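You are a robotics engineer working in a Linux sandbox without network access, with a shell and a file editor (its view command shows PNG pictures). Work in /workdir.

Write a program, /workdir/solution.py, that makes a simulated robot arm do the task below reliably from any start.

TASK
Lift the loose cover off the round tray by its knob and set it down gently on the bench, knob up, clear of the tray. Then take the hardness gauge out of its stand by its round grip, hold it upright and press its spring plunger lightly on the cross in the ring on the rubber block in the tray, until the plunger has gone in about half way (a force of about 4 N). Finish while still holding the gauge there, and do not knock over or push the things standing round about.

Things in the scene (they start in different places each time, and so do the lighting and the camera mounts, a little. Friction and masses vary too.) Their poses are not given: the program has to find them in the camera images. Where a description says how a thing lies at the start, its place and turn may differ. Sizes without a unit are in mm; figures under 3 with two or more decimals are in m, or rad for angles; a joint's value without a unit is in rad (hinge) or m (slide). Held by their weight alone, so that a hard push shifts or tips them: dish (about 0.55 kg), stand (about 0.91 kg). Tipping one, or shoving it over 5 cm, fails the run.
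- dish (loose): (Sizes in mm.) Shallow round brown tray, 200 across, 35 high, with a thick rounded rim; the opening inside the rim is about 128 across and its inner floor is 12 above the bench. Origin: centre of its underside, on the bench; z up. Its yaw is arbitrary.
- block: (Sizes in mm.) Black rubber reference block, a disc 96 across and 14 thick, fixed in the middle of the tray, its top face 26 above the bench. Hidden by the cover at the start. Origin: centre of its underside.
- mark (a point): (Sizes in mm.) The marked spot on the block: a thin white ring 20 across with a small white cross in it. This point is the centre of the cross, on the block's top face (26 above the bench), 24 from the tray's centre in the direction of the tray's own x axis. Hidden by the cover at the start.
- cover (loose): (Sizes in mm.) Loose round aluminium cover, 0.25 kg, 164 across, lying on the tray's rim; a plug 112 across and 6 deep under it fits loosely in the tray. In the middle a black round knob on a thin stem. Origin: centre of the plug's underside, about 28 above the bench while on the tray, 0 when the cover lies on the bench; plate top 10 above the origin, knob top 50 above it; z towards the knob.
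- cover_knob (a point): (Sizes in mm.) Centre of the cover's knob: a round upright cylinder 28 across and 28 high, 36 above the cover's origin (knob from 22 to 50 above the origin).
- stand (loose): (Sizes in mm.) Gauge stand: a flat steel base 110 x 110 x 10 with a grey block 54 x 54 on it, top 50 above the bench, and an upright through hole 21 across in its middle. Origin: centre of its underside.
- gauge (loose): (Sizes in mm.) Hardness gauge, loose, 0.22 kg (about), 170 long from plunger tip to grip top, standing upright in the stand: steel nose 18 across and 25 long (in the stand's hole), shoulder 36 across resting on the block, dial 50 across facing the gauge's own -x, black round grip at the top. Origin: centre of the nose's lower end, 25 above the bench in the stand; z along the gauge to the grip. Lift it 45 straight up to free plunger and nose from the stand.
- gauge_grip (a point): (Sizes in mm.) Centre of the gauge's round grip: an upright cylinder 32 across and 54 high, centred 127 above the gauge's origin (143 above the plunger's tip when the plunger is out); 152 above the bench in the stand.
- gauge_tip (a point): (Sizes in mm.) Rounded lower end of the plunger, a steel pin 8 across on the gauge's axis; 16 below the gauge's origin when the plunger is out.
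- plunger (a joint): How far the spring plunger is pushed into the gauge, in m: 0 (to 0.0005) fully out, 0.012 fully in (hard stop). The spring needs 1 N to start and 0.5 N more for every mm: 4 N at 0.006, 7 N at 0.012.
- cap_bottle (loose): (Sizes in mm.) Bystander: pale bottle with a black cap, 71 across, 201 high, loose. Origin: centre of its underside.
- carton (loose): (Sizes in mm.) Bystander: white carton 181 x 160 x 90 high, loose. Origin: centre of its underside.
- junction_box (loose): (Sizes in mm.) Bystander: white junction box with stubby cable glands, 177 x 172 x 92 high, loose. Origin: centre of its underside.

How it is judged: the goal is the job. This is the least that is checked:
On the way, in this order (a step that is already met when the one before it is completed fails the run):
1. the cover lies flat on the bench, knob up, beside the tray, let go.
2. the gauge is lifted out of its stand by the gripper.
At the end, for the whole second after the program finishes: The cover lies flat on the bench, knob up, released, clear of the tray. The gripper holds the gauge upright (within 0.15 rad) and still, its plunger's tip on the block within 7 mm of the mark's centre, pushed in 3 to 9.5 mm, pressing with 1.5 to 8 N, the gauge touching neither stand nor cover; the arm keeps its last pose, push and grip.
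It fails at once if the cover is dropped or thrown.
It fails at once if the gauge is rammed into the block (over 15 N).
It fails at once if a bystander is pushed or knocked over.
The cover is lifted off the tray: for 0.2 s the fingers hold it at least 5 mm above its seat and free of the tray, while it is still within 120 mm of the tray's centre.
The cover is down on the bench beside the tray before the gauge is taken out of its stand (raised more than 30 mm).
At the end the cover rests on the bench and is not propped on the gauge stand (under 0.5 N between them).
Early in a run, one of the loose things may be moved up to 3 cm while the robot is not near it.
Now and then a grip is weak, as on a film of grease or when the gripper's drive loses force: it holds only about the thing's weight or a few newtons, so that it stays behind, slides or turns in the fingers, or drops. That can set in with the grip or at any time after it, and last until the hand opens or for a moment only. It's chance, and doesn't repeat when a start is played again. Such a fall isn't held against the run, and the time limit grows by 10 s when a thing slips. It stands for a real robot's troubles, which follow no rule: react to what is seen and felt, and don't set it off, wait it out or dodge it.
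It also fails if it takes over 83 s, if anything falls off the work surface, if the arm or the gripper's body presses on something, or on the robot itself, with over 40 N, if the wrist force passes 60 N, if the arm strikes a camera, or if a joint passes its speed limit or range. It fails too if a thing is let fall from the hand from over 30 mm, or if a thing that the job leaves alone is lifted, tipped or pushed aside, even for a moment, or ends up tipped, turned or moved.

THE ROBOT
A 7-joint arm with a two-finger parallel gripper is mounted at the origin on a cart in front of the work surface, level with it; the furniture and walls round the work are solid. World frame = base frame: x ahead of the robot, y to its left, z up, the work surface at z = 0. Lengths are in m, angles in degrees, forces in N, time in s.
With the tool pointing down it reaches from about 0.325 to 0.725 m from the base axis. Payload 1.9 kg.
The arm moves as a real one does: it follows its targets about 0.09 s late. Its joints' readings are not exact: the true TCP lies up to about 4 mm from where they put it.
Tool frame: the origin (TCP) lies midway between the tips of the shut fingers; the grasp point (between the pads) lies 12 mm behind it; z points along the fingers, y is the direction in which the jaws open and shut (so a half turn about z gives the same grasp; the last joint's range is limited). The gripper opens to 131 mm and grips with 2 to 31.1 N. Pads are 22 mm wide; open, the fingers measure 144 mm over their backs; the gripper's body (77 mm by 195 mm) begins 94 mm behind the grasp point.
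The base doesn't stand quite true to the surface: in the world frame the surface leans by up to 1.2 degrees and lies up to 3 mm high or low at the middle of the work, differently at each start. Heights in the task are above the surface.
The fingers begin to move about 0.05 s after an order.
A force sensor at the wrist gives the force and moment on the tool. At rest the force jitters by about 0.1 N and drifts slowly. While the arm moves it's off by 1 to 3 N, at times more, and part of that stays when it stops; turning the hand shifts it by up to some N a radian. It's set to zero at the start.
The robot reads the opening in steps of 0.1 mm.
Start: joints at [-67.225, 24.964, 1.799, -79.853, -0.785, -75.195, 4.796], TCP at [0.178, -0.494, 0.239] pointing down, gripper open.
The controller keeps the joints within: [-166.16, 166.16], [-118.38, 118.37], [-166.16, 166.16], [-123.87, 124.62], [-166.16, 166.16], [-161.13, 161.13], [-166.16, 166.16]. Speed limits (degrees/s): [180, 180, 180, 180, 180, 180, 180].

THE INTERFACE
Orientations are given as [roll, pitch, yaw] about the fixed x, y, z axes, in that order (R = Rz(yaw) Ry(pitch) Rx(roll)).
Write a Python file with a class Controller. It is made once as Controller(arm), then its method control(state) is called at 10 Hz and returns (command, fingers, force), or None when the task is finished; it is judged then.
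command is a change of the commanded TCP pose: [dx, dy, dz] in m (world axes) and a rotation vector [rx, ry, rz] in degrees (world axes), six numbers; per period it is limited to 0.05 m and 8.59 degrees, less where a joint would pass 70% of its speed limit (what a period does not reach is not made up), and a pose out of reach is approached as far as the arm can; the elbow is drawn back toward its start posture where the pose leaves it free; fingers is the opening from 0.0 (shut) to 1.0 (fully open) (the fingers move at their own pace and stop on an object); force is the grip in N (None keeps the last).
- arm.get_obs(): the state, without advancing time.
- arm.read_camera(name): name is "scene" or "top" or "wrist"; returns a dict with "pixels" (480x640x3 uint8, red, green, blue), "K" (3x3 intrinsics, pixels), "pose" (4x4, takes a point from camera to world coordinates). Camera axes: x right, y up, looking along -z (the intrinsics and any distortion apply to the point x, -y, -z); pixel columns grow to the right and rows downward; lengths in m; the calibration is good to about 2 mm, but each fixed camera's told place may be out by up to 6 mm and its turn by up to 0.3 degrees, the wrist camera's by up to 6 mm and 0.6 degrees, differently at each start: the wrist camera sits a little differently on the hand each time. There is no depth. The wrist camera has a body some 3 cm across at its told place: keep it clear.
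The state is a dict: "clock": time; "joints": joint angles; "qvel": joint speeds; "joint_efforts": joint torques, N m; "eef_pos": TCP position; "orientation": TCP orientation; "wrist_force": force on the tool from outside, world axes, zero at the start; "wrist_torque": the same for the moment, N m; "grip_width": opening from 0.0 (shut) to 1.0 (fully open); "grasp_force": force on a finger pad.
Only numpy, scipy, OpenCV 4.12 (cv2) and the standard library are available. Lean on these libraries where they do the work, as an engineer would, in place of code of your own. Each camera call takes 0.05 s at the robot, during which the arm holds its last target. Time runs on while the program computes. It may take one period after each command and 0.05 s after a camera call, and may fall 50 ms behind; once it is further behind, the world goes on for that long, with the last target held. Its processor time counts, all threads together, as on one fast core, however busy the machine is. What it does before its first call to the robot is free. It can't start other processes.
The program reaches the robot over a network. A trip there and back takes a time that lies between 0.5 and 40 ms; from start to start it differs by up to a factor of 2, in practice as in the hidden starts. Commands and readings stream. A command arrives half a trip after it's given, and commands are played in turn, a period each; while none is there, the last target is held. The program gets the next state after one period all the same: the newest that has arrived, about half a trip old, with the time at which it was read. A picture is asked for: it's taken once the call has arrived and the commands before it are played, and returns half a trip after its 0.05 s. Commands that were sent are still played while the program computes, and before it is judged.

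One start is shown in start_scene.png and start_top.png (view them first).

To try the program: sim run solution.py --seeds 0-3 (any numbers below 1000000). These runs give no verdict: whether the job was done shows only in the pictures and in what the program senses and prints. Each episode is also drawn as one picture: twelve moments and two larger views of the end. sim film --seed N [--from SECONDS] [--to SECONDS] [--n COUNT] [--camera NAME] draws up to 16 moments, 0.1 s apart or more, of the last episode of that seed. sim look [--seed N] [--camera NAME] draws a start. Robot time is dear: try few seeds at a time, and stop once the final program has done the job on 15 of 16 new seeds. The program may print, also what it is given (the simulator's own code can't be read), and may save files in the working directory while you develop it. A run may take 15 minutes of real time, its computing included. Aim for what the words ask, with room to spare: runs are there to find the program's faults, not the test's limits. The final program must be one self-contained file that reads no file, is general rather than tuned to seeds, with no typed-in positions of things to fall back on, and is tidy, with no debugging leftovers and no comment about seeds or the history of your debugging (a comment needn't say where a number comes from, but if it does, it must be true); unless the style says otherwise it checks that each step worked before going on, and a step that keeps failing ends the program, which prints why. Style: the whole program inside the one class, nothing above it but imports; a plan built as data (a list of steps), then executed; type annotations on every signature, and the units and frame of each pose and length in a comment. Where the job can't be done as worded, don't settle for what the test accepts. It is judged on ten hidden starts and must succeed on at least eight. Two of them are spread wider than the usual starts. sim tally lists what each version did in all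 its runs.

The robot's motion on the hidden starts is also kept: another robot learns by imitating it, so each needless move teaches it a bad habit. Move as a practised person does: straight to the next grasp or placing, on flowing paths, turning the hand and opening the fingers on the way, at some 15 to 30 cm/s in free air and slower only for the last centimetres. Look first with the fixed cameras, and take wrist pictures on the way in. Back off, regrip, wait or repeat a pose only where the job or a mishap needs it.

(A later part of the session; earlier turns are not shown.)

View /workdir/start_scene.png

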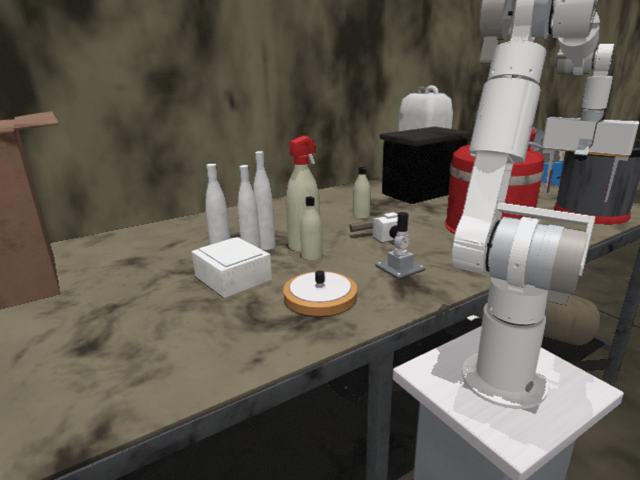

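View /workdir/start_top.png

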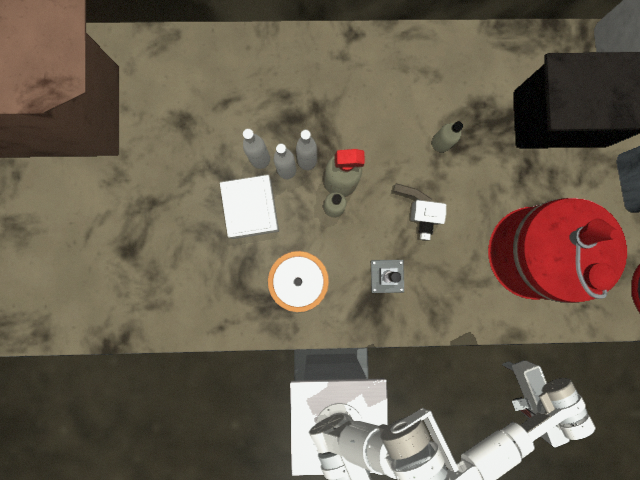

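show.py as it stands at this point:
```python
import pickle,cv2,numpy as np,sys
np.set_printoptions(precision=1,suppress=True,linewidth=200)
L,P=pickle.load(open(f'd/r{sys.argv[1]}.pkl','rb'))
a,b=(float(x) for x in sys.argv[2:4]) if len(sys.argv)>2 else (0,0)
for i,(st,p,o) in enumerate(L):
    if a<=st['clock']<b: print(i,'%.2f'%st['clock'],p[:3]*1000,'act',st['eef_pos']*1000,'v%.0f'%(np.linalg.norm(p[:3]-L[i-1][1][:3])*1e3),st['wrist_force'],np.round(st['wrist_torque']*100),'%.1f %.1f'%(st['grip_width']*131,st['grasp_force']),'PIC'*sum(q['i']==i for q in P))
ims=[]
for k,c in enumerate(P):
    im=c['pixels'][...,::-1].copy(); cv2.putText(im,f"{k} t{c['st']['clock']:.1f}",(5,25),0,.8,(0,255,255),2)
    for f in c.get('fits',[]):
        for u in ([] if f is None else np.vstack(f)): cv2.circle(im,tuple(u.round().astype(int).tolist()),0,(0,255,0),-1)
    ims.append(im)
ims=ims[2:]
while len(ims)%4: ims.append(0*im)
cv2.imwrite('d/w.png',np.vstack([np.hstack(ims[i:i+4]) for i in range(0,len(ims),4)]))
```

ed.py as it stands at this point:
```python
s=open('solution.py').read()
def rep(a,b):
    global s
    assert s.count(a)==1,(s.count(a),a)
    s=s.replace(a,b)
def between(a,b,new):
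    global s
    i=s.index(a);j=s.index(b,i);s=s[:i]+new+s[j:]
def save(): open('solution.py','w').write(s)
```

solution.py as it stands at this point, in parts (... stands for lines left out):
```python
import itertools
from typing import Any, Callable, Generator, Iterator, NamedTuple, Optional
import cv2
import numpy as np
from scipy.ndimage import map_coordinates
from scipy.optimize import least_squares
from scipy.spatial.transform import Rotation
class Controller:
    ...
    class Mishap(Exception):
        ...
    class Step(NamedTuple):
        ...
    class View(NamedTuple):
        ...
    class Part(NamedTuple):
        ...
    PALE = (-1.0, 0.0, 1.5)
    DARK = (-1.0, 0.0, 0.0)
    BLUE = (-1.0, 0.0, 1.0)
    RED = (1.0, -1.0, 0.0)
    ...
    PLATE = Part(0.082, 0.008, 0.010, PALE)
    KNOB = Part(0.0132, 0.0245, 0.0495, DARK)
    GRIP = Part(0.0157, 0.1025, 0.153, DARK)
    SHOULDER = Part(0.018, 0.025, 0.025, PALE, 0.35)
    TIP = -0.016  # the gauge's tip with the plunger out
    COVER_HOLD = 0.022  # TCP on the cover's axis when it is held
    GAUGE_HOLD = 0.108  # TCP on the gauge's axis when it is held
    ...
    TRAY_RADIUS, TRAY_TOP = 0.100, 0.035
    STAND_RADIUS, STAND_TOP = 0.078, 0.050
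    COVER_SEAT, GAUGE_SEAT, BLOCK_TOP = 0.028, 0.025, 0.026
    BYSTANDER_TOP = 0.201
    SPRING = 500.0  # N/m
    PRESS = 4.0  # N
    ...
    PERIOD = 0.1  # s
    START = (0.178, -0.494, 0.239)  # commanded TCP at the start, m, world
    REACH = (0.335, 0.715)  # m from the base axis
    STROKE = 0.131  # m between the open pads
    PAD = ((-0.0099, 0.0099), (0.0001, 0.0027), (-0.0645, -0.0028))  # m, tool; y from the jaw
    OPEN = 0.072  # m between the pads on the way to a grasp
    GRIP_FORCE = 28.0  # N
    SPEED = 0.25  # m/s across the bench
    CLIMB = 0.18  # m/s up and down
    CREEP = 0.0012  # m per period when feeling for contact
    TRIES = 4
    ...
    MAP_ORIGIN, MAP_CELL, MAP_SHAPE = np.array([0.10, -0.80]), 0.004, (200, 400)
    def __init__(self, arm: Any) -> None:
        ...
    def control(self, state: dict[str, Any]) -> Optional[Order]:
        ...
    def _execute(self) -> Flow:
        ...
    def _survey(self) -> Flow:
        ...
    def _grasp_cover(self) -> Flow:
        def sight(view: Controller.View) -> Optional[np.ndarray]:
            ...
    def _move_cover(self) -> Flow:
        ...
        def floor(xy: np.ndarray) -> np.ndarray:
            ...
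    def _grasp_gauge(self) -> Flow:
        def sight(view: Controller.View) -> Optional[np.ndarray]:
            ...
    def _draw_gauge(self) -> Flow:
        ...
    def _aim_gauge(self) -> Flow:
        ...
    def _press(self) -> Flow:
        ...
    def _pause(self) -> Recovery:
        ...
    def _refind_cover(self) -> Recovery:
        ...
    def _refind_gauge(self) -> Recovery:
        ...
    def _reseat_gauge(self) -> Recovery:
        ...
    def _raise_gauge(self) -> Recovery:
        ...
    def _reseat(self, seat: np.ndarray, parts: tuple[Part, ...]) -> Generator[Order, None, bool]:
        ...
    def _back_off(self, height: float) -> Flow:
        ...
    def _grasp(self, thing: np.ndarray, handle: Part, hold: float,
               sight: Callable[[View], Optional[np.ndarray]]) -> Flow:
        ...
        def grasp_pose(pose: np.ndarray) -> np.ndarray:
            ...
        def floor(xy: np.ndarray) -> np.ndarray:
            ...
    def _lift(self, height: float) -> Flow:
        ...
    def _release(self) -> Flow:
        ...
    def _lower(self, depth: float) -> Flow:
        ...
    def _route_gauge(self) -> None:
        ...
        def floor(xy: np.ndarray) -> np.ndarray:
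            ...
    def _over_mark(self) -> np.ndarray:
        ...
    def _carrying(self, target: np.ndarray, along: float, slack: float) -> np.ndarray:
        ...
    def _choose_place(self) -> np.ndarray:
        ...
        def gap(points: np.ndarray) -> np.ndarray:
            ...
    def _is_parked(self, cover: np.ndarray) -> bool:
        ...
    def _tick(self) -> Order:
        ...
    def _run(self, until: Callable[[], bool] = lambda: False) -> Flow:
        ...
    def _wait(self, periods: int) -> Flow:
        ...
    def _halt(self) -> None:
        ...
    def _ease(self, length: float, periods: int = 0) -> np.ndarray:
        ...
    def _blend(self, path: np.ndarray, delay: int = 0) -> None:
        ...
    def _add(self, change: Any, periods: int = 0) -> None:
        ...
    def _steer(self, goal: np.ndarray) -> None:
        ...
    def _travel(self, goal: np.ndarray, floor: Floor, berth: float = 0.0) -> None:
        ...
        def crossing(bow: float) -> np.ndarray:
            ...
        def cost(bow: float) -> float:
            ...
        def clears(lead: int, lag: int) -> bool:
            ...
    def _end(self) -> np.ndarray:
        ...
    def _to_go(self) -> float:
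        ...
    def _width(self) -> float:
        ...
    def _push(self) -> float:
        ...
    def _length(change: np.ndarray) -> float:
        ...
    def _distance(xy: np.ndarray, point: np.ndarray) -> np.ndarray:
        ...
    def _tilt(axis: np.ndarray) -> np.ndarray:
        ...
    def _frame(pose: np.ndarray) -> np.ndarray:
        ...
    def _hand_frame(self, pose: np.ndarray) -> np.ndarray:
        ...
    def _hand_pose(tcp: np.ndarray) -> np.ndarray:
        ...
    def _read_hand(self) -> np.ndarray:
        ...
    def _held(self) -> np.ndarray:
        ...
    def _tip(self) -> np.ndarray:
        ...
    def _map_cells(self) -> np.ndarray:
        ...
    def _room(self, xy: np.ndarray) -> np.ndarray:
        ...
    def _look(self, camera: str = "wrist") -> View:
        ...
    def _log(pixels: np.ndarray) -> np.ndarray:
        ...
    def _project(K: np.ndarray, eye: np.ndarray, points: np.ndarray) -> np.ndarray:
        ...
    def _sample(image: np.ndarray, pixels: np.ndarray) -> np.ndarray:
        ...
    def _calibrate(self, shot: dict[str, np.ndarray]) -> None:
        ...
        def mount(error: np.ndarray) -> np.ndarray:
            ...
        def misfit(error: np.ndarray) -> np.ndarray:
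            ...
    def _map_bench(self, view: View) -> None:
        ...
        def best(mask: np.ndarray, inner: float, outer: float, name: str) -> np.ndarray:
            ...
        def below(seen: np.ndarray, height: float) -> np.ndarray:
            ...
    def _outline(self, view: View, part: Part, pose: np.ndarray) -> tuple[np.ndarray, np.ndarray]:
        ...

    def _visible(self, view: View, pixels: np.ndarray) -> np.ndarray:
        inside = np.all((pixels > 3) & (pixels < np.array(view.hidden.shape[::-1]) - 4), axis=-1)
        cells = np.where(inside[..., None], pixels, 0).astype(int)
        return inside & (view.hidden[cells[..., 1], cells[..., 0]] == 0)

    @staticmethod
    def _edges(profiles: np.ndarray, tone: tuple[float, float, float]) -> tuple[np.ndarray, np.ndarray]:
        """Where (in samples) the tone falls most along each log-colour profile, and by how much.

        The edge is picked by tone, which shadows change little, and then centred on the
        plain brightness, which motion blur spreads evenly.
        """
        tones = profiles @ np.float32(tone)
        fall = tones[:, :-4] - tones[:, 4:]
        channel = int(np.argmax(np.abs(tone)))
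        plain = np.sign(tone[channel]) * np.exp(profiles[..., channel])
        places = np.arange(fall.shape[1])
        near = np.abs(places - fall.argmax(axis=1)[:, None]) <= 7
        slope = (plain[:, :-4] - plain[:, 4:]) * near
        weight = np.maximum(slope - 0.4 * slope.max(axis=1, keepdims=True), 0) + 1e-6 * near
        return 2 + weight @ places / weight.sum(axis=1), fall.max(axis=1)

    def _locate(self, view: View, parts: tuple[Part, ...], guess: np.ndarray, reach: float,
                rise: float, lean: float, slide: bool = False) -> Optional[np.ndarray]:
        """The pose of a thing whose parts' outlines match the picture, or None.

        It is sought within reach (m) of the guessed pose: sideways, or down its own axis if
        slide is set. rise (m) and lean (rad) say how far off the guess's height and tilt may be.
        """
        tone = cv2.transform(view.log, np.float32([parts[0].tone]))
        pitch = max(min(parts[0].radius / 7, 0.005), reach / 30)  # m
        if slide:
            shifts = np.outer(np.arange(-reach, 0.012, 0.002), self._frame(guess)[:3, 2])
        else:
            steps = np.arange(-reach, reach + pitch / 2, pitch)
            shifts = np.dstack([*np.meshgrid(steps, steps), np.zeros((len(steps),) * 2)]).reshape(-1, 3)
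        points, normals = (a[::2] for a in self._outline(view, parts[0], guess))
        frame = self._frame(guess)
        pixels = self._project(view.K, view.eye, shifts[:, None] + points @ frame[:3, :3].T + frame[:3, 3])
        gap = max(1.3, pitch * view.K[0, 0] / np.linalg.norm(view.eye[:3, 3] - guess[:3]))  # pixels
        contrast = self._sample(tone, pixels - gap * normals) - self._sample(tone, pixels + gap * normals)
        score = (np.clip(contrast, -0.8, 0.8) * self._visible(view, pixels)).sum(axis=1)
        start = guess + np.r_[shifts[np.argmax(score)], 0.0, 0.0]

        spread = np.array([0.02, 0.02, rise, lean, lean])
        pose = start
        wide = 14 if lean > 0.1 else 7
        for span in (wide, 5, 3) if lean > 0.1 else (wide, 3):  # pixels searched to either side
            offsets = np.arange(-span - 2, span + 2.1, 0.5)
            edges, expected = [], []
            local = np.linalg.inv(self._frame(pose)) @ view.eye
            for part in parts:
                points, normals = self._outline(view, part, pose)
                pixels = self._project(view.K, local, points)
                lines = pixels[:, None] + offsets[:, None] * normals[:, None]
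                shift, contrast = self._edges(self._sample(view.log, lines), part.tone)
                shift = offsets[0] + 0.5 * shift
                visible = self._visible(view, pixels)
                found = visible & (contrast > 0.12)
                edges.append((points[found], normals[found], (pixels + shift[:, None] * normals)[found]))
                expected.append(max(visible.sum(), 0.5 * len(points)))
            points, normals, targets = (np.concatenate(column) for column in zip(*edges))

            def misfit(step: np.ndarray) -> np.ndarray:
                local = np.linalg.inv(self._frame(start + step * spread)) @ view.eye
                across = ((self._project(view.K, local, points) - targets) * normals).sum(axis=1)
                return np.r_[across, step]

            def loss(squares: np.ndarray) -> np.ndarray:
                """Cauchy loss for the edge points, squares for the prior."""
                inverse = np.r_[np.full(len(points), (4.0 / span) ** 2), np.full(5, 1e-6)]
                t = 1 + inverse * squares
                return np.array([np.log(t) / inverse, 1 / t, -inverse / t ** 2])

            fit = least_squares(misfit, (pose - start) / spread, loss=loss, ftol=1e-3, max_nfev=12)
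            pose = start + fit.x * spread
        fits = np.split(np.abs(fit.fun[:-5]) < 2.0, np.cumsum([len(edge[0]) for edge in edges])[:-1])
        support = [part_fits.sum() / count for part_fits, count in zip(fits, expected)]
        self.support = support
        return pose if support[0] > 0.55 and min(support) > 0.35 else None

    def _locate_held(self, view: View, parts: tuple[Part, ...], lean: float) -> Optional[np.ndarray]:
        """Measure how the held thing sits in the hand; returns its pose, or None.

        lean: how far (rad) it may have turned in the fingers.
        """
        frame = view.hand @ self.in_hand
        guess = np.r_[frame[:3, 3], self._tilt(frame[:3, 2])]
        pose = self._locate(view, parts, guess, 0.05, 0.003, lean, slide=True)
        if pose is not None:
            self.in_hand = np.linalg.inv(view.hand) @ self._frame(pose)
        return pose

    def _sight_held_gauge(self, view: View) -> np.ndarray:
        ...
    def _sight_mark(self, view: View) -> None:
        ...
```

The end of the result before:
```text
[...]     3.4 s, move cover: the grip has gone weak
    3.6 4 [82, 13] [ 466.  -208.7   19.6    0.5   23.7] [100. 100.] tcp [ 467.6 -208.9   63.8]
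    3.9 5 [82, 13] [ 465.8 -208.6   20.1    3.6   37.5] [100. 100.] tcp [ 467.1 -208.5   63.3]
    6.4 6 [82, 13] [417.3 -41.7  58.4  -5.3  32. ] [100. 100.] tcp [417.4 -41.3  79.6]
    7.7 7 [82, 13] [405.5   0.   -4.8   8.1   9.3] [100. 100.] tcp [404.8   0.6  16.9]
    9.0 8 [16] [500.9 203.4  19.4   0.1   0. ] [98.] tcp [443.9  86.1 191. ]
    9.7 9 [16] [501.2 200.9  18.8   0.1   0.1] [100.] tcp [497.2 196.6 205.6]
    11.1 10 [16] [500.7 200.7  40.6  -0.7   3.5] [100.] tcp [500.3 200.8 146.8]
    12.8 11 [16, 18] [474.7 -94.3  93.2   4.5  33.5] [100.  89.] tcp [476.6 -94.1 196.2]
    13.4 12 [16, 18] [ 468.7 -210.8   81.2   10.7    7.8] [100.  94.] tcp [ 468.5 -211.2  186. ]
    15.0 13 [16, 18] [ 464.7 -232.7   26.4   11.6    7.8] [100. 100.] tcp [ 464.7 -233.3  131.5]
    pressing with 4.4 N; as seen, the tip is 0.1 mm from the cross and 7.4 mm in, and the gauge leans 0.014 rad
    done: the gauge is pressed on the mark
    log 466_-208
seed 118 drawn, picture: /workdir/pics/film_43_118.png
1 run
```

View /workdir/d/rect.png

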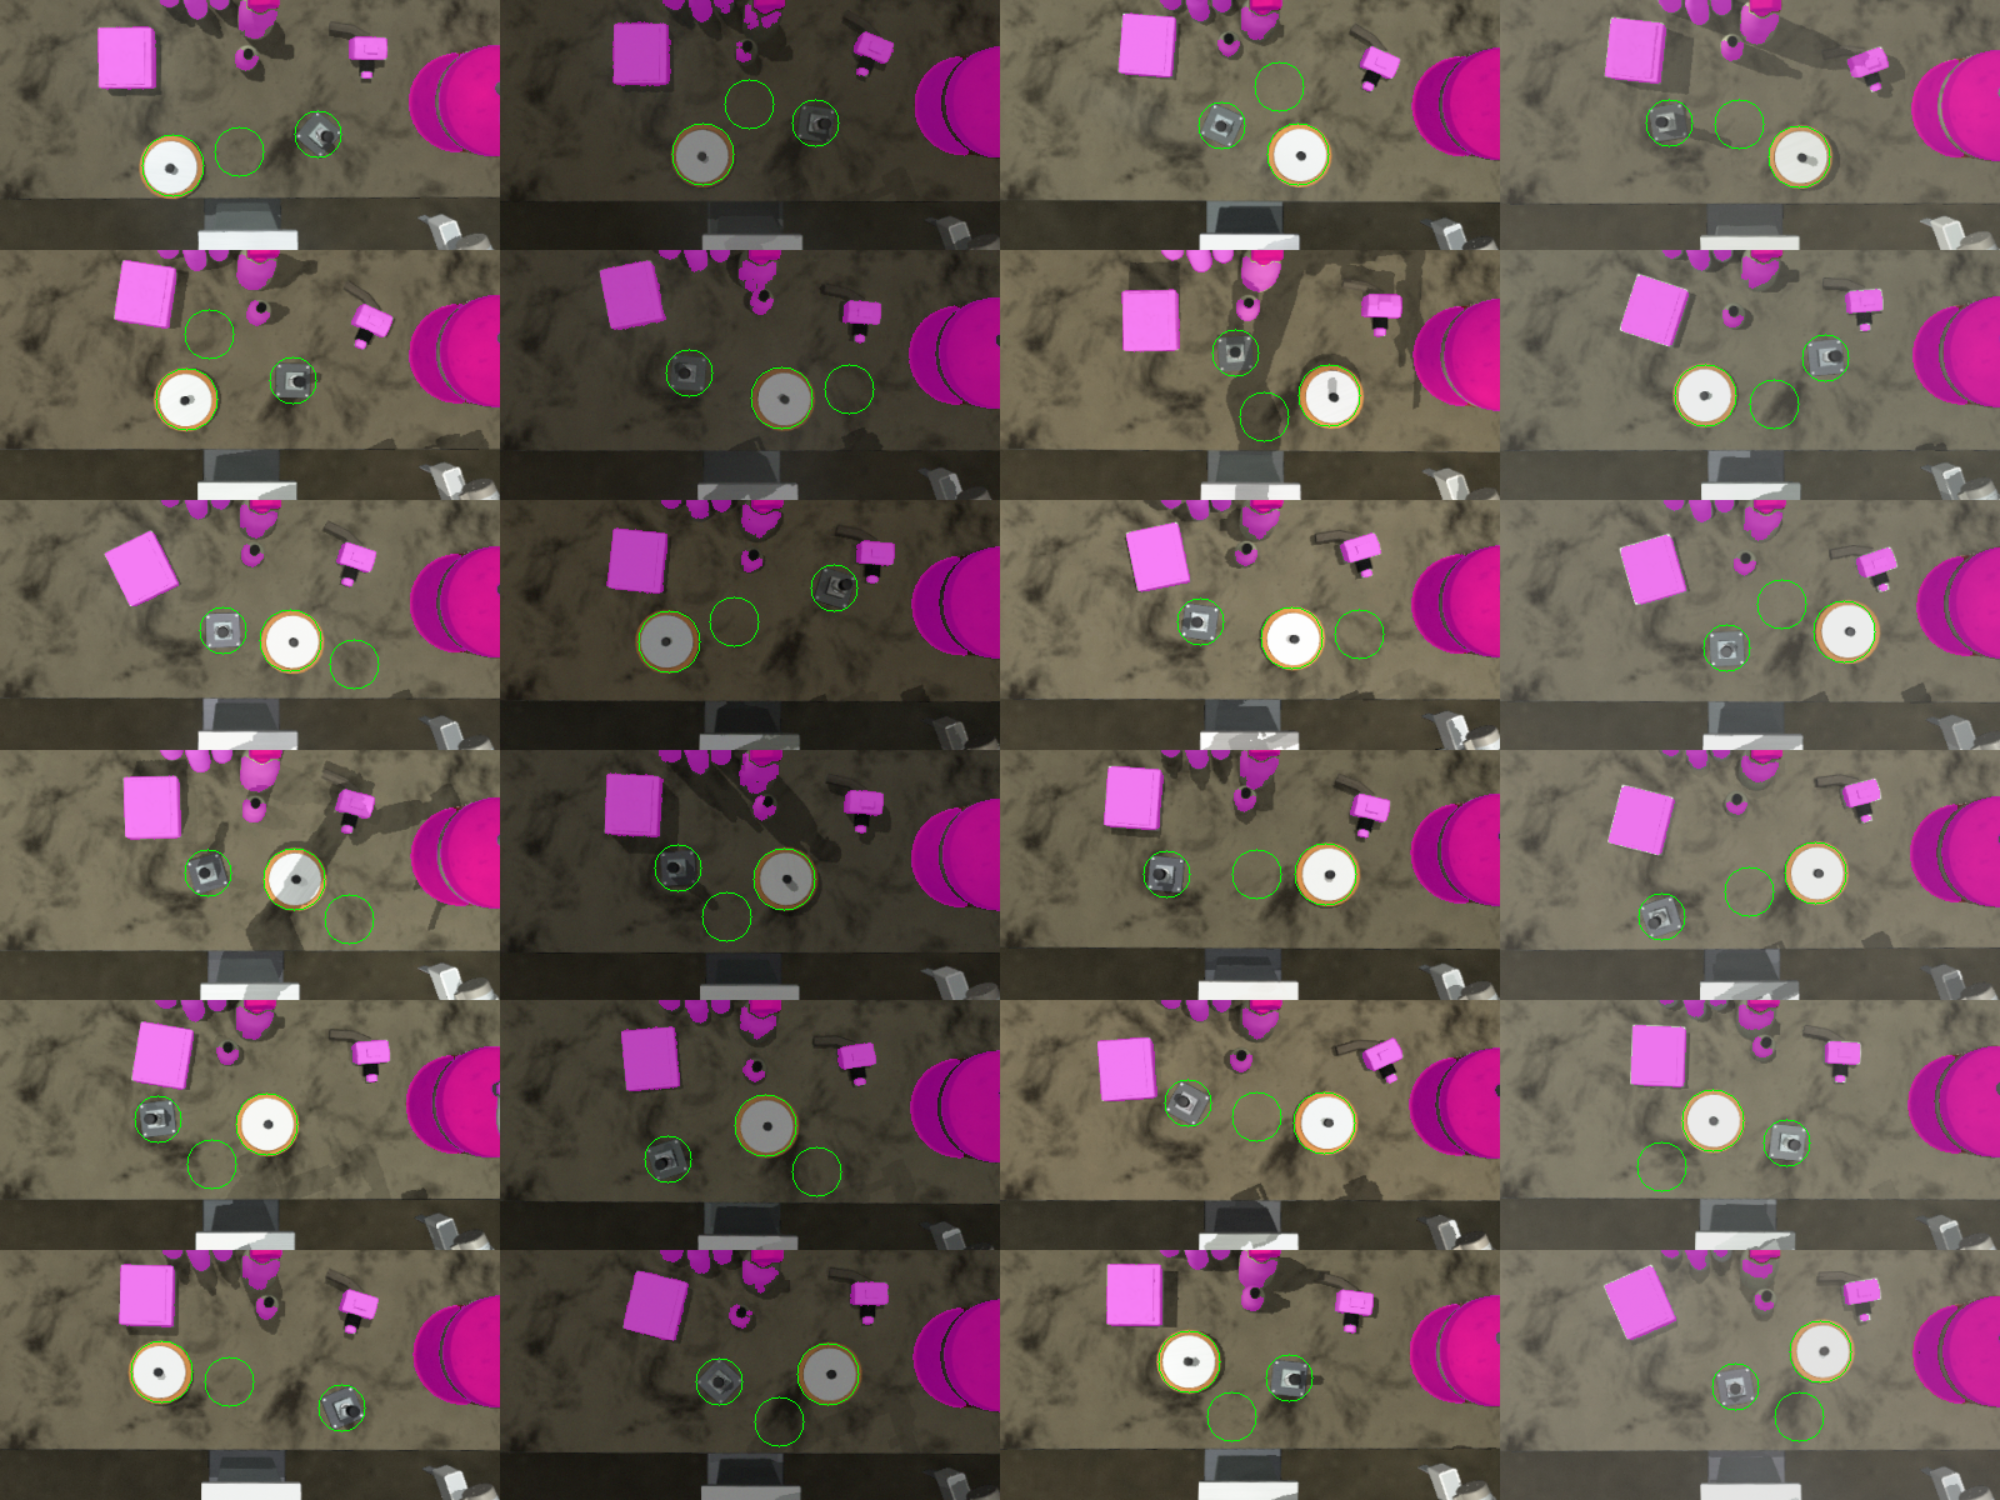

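```bash
cd /workdir; python3 show.py 544_-281 6.8 9.6 | cut -c1-140
cat > off6.py <<'E'
import pickle,cv2,numpy as np,glob,sys
from solution import Controller as C
np.set_printoptions(precision=1,suppress=True,linewidth=220)
class Arm:
    def read_camera(s,n): return s.d[n]
a=Arm()
exec(sys.argv[1] if len(sys.argv)>1 else '')
E=[];T=[]
for f in sorted(glob.glob('d/r*.pkl')):
    L,P=pickle.load(open(f,'rb'))
    if '404_-155' in f: continue
    a.d={p['name']:p for p in P[:2]}; c=C(a); c.state=P[0]['st']; list(c._survey())
    o=[];S=[]
    for k in(-3,-2,-1):
        c.in_hand=P[-3]['in_hand'].copy()
        a.d={'wrist':P[k]}; c.state=P[k]['st']; v=c._look();p=c._locate_held(v,(c.GRIP,c.SHOULDER),.06);o.append((c.in_hand@[0,0,-.016,1])[:2]*1e3);S.append(c.support[1])
        if p is not None:
            U=c._project(v.K,np.linalg.inv(c._frame(p))@v.eye,c._outline(v,c.SHOULDER,p)[0]);q=(U.mean(0)-[30,15]).astype(int)
            t=cv2.resize(P[k]['pixels'][q[1]:q[1]+40,q[0]:q[0]+60,::-1],None,fx=3.5,fy=3.5,interpolation=cv2.INTER_CUBIC)
            for u in U: cv2.circle(t,tuple(((u-q+.5)*3.5).astype(int).tolist()),1,(0,0,255),-1)
        else: t=np.zeros((140,210,3),np.uint8)
        T.append(t)
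    E.append(np.r_[o[0]-o[2],o[1]-o[2],o[2],np.array(S)*100])
E=np.array(E);print('mean',E.mean(0),'\nsd',E.std(0),'\nmax',abs(E).max(0),E.min(0)[-3:])
T=T[:81];cv2.imwrite('d/z.png',np.vstack([np.hstack(T[i:i+9]) for i in range(0,81,9)]))
E
python3 off6.py
python3 - <<'E'
from ed import *
rep("self._edges(self._sample(view.log, lines), part.tone)","self._edges(self._sample(view.log, lines), part.tone, 3 if held else 7)")
rep('''    def _edges(profiles: np.ndarray, tone: tuple[float, float, float]) ->''','''    def _edges(profiles: np.ndarray, tone: tuple[float, float, float],
               blur: int) ->''')
rep("plain brightness, which motion blur spreads evenly.","plain brightness, which motion spreads evenly by up to `blur` samples to either side.")
rep("[:, None]) <= 7","[:, None]) <= blur")
rep("slide: bool","held: bool");rep("slide=True","held=True");rep("if slide:","if held:")
rep("        slide is set. rise","        it is held. rise")
save()
E
python3 off6.py; for t in 1.35 1.2; do python3 off6.py "C.SHOULDER=C.SHOULDER._replace(tone=(-1,0,$t))"; done
cat > off7.py <<'E'
exec(open('stress.py').read().split('for name')[0])
f,d,st=[x for x in S if '483_-140' in x[0]][0]
a.d={k:dict(v,pixels=(255*(v['pixels']/255)**1.35).astype(np.uint8)) for k,v in d.items()}
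c=C(a);c.state=st;list(c._survey());print(c.tray,c.stand,c.bench_edge); print(c._map_cells()[(c.clearance==0)&(c._map_cells()[...,0]<.6)&(abs(c._map_cells()[...,1])<.45)][::10].round(2).tolist())
E
python3 off7.py
```

View /workdir/d/z.png

```text
63 6.86 [ 532.2 -212.4   49.9] act [ 532.3 -211.8   55.7] v1 [ 0.7  1.  -0.9] [-3. -0. -1.] 72.0 0.0 
64 6.96 [ 532.2 -212.4   49.9] act [ 532.  -212.1   50.3] v0 [0.4 1.6 0. ] [-4.  1. -1.] 70.5 0.0 
65 7.06 [ 532.2 -212.4   49.9] act [ 532.5 -212.5   49.8] v0 [0.3 1.9 0.1] [-4.  1. -1.] 53.8 0.0 
66 7.16 [ 532.2 -212.4   49.9] act [ 532.4 -212.6   49.8] v0 [0.  2.  0.3] [-4.  1. -1.] 32.9 0.0 
67 7.26 [ 532.2 -212.4   50.3] act [ 532.3 -212.5   49.8] v0 [ 0.4  1.3 -0.4] [-5. -0. -1.] 27.5 27.9 
68 7.36 [ 532.2 -212.4   53.7] act [ 532.3 -212.5   49.8] v3 [ 0.7  1.4 -0.1] [-5. -3. -1.] 27.5 27.9 
69 7.46 [ 532.2 -212.4   60.5] act [ 532.3 -212.1   49.8] v7 [ 1.1  1.1 -0.2] [ -6. -10.  -2.] 27.4 28.0 
70 7.56 [ 532.1 -211.6   68.6] act [ 530.2 -211.2   50.9] v8 [ 0.1  1.  -3.4] [-1.  5. -1.] 27.4 28.0 
71 7.66 [ 530.6 -205.    75.4] act [ 530.9 -211.5   58.2] v10 [ 0.9  1.6 -3. ] [ 0.  1. -1.] 27.4 28.0 
72 7.76 [ 527.5 -190.4   78.7] act [ 531.6 -211.6   67.3] v15 [ 0.5  2.3 -2.4] [-11.  -1.  -2.] 27.1 28.0 
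73 7.86 [ 523.  -170.    79.2] act [ 530.7 -206.2   74.6] v21 [ 1.   0.8 -2.3] [-14.  -5.  -1.] 27.0 28.0 
74 7.96 [ 518.4 -148.8   79.2] act [ 527.2 -191.4   78.4] v22 [ 1.   0.2 -3.7] [-8.  2. -2.] 27.0 28.0 
75 8.06 [ 513.8 -127.6   79.2] act [ 523.  -170.5   79.1] v22 [ 0.6  0.7 -3.4] [-3.  1. -1.] 27.0 28.0 
76 8.16 [ 509.2 -106.4   78.6] act [ 518.5 -148.6   79.3] v22 [-0.6  3.2 -4.4] [-0.  0. -1.] 27.0 28.0 
77 8.26 [504.8 -86.   74.1] act [ 514.  -127.4   79.5] v21 [ 0.4  1.6 -2.9] [-2.  2. -1.] 27.0 28.0 
78 8.36 [501.6 -71.3  64.6] act [ 509.7 -106.2   79. ] v18 [-0.2  1.8 -2.9] [ 1.  3. -1.] 27.0 28.0 PIC
79 8.54 [500.4 -64.8  54.2] act [505.4 -81.3  73.7] v12 [ 0.9  2.3 -2.4] [13.  1. -2.] 27.0 28.0 
80 8.64 [500.6 -63.9  46.1] act [503.2 -76.3  66.9] v8 [ 0.6  0.7 -0.9] [-20.   1.  -2.] 27.0 28.0 
81 8.74 [501.  -63.9  41.9] act [500.3 -62.5  54.1] v4 [-0.4  3.9 -4. ] [24.  4. -1.] 27.0 28.0 
82 8.84 [501.3 -63.8  41. ] act [500.4 -63.8  46. ] v1 [ 0.4  1.8 -3.4] [-9. -1. -2.] 27.0 28.0 
83 8.94 [501.3 -63.8  39.8] act [500.5 -64.6  41.4] v1 [-0.2  1.7 -3.7] [-5.  3. -2.] 27.0 28.0 
84 9.04 [501.3 -63.8  38.6] act [500.9 -64.2  40.3] v1 [-0.   1.9 -2.9] [-2.  1. -1.] 27.0 28.0 
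85 9.14 [501.3 -63.8  37.4] act [501.  -64.2  39.4] v1 [ 0.2  1.5 -2.7] [-3.  1. -1.] 27.0 28.0 
86 9.24 [501.3 -63.8  36.2] act [501.1 -64.1  38.3] v1 [ 0.2  1.9 -0.3] [ 4.  8. -1.] 27.0 28.0 
87 9.34 [501.3 -63.8  38. ] act [501.5 -64.3  38. ] v2 [-1.2  1.4  2.8] [20. 21.  4.] 27.0 28.0 
88 9.44 [501.3 -63.8  38. ] act [502.2 -64.6  37.4] v0 [0.2 2.3 0.1] [-7. -5. -0.] 28.5 0.0 
89 9.54 [501.3 -63.8  38.6] act [501.6 -63.6  37.1] v1 [-0.1  2.3 -0.2] [-3.  4. -2.] 45.2 0.0 PIC
mean [-0.9 -0.  -0.2  0.1 -1.4 -0.  83.9 91.8 92.5] 
sd [ 1.1  0.8  0.6  0.3  2.8  1.2 14.4  6.6  6.1] 
max [  3.1   2.1   2.    1.    9.2   2.4 100.  100.  100. ] [47.4 77.8 77.8]
mean [-0.3 -0.   0.   0.1 -0.9  0.1 84.5 92.8 94.7] 
sd [ 0.6  0.4  0.2  0.2  2.7  1.1 16.2  7.8  4.8] 
max [  3.1   1.1   0.6   0.4   9.3   2.3 100.  100.  100. ] [36.8 72.2 84.2]
mean [-0.3 -0.1  0.   0.1 -0.9  0.1 85.8 92.4 94.7] 
sd [ 0.6  0.4  0.2  0.1  2.7  1.1 14.6  8.3  4.8] 
max [  2.9   1.4   0.6   0.4   9.3   2.3 100.  100.  100. ] [36.8 68.4 84.2]
mean [-0.1  0.   0.   0.1 -0.9  0.1 84.6 91.  92.7] 
sd [ 0.3  0.4  0.2  0.2  2.7  1.1 16.9  7.5  6.1] 
max [  0.8   1.9   0.5   0.4   9.3   2.2 100.  100.  100. ] [33.3 72.2 77.8]
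[ 0.5 -0.1  0. ] [0.5 0.1 0. ] 0.256
[[0.47, -0.32], [0.48, -0.31], [0.49, -0.32]]
```

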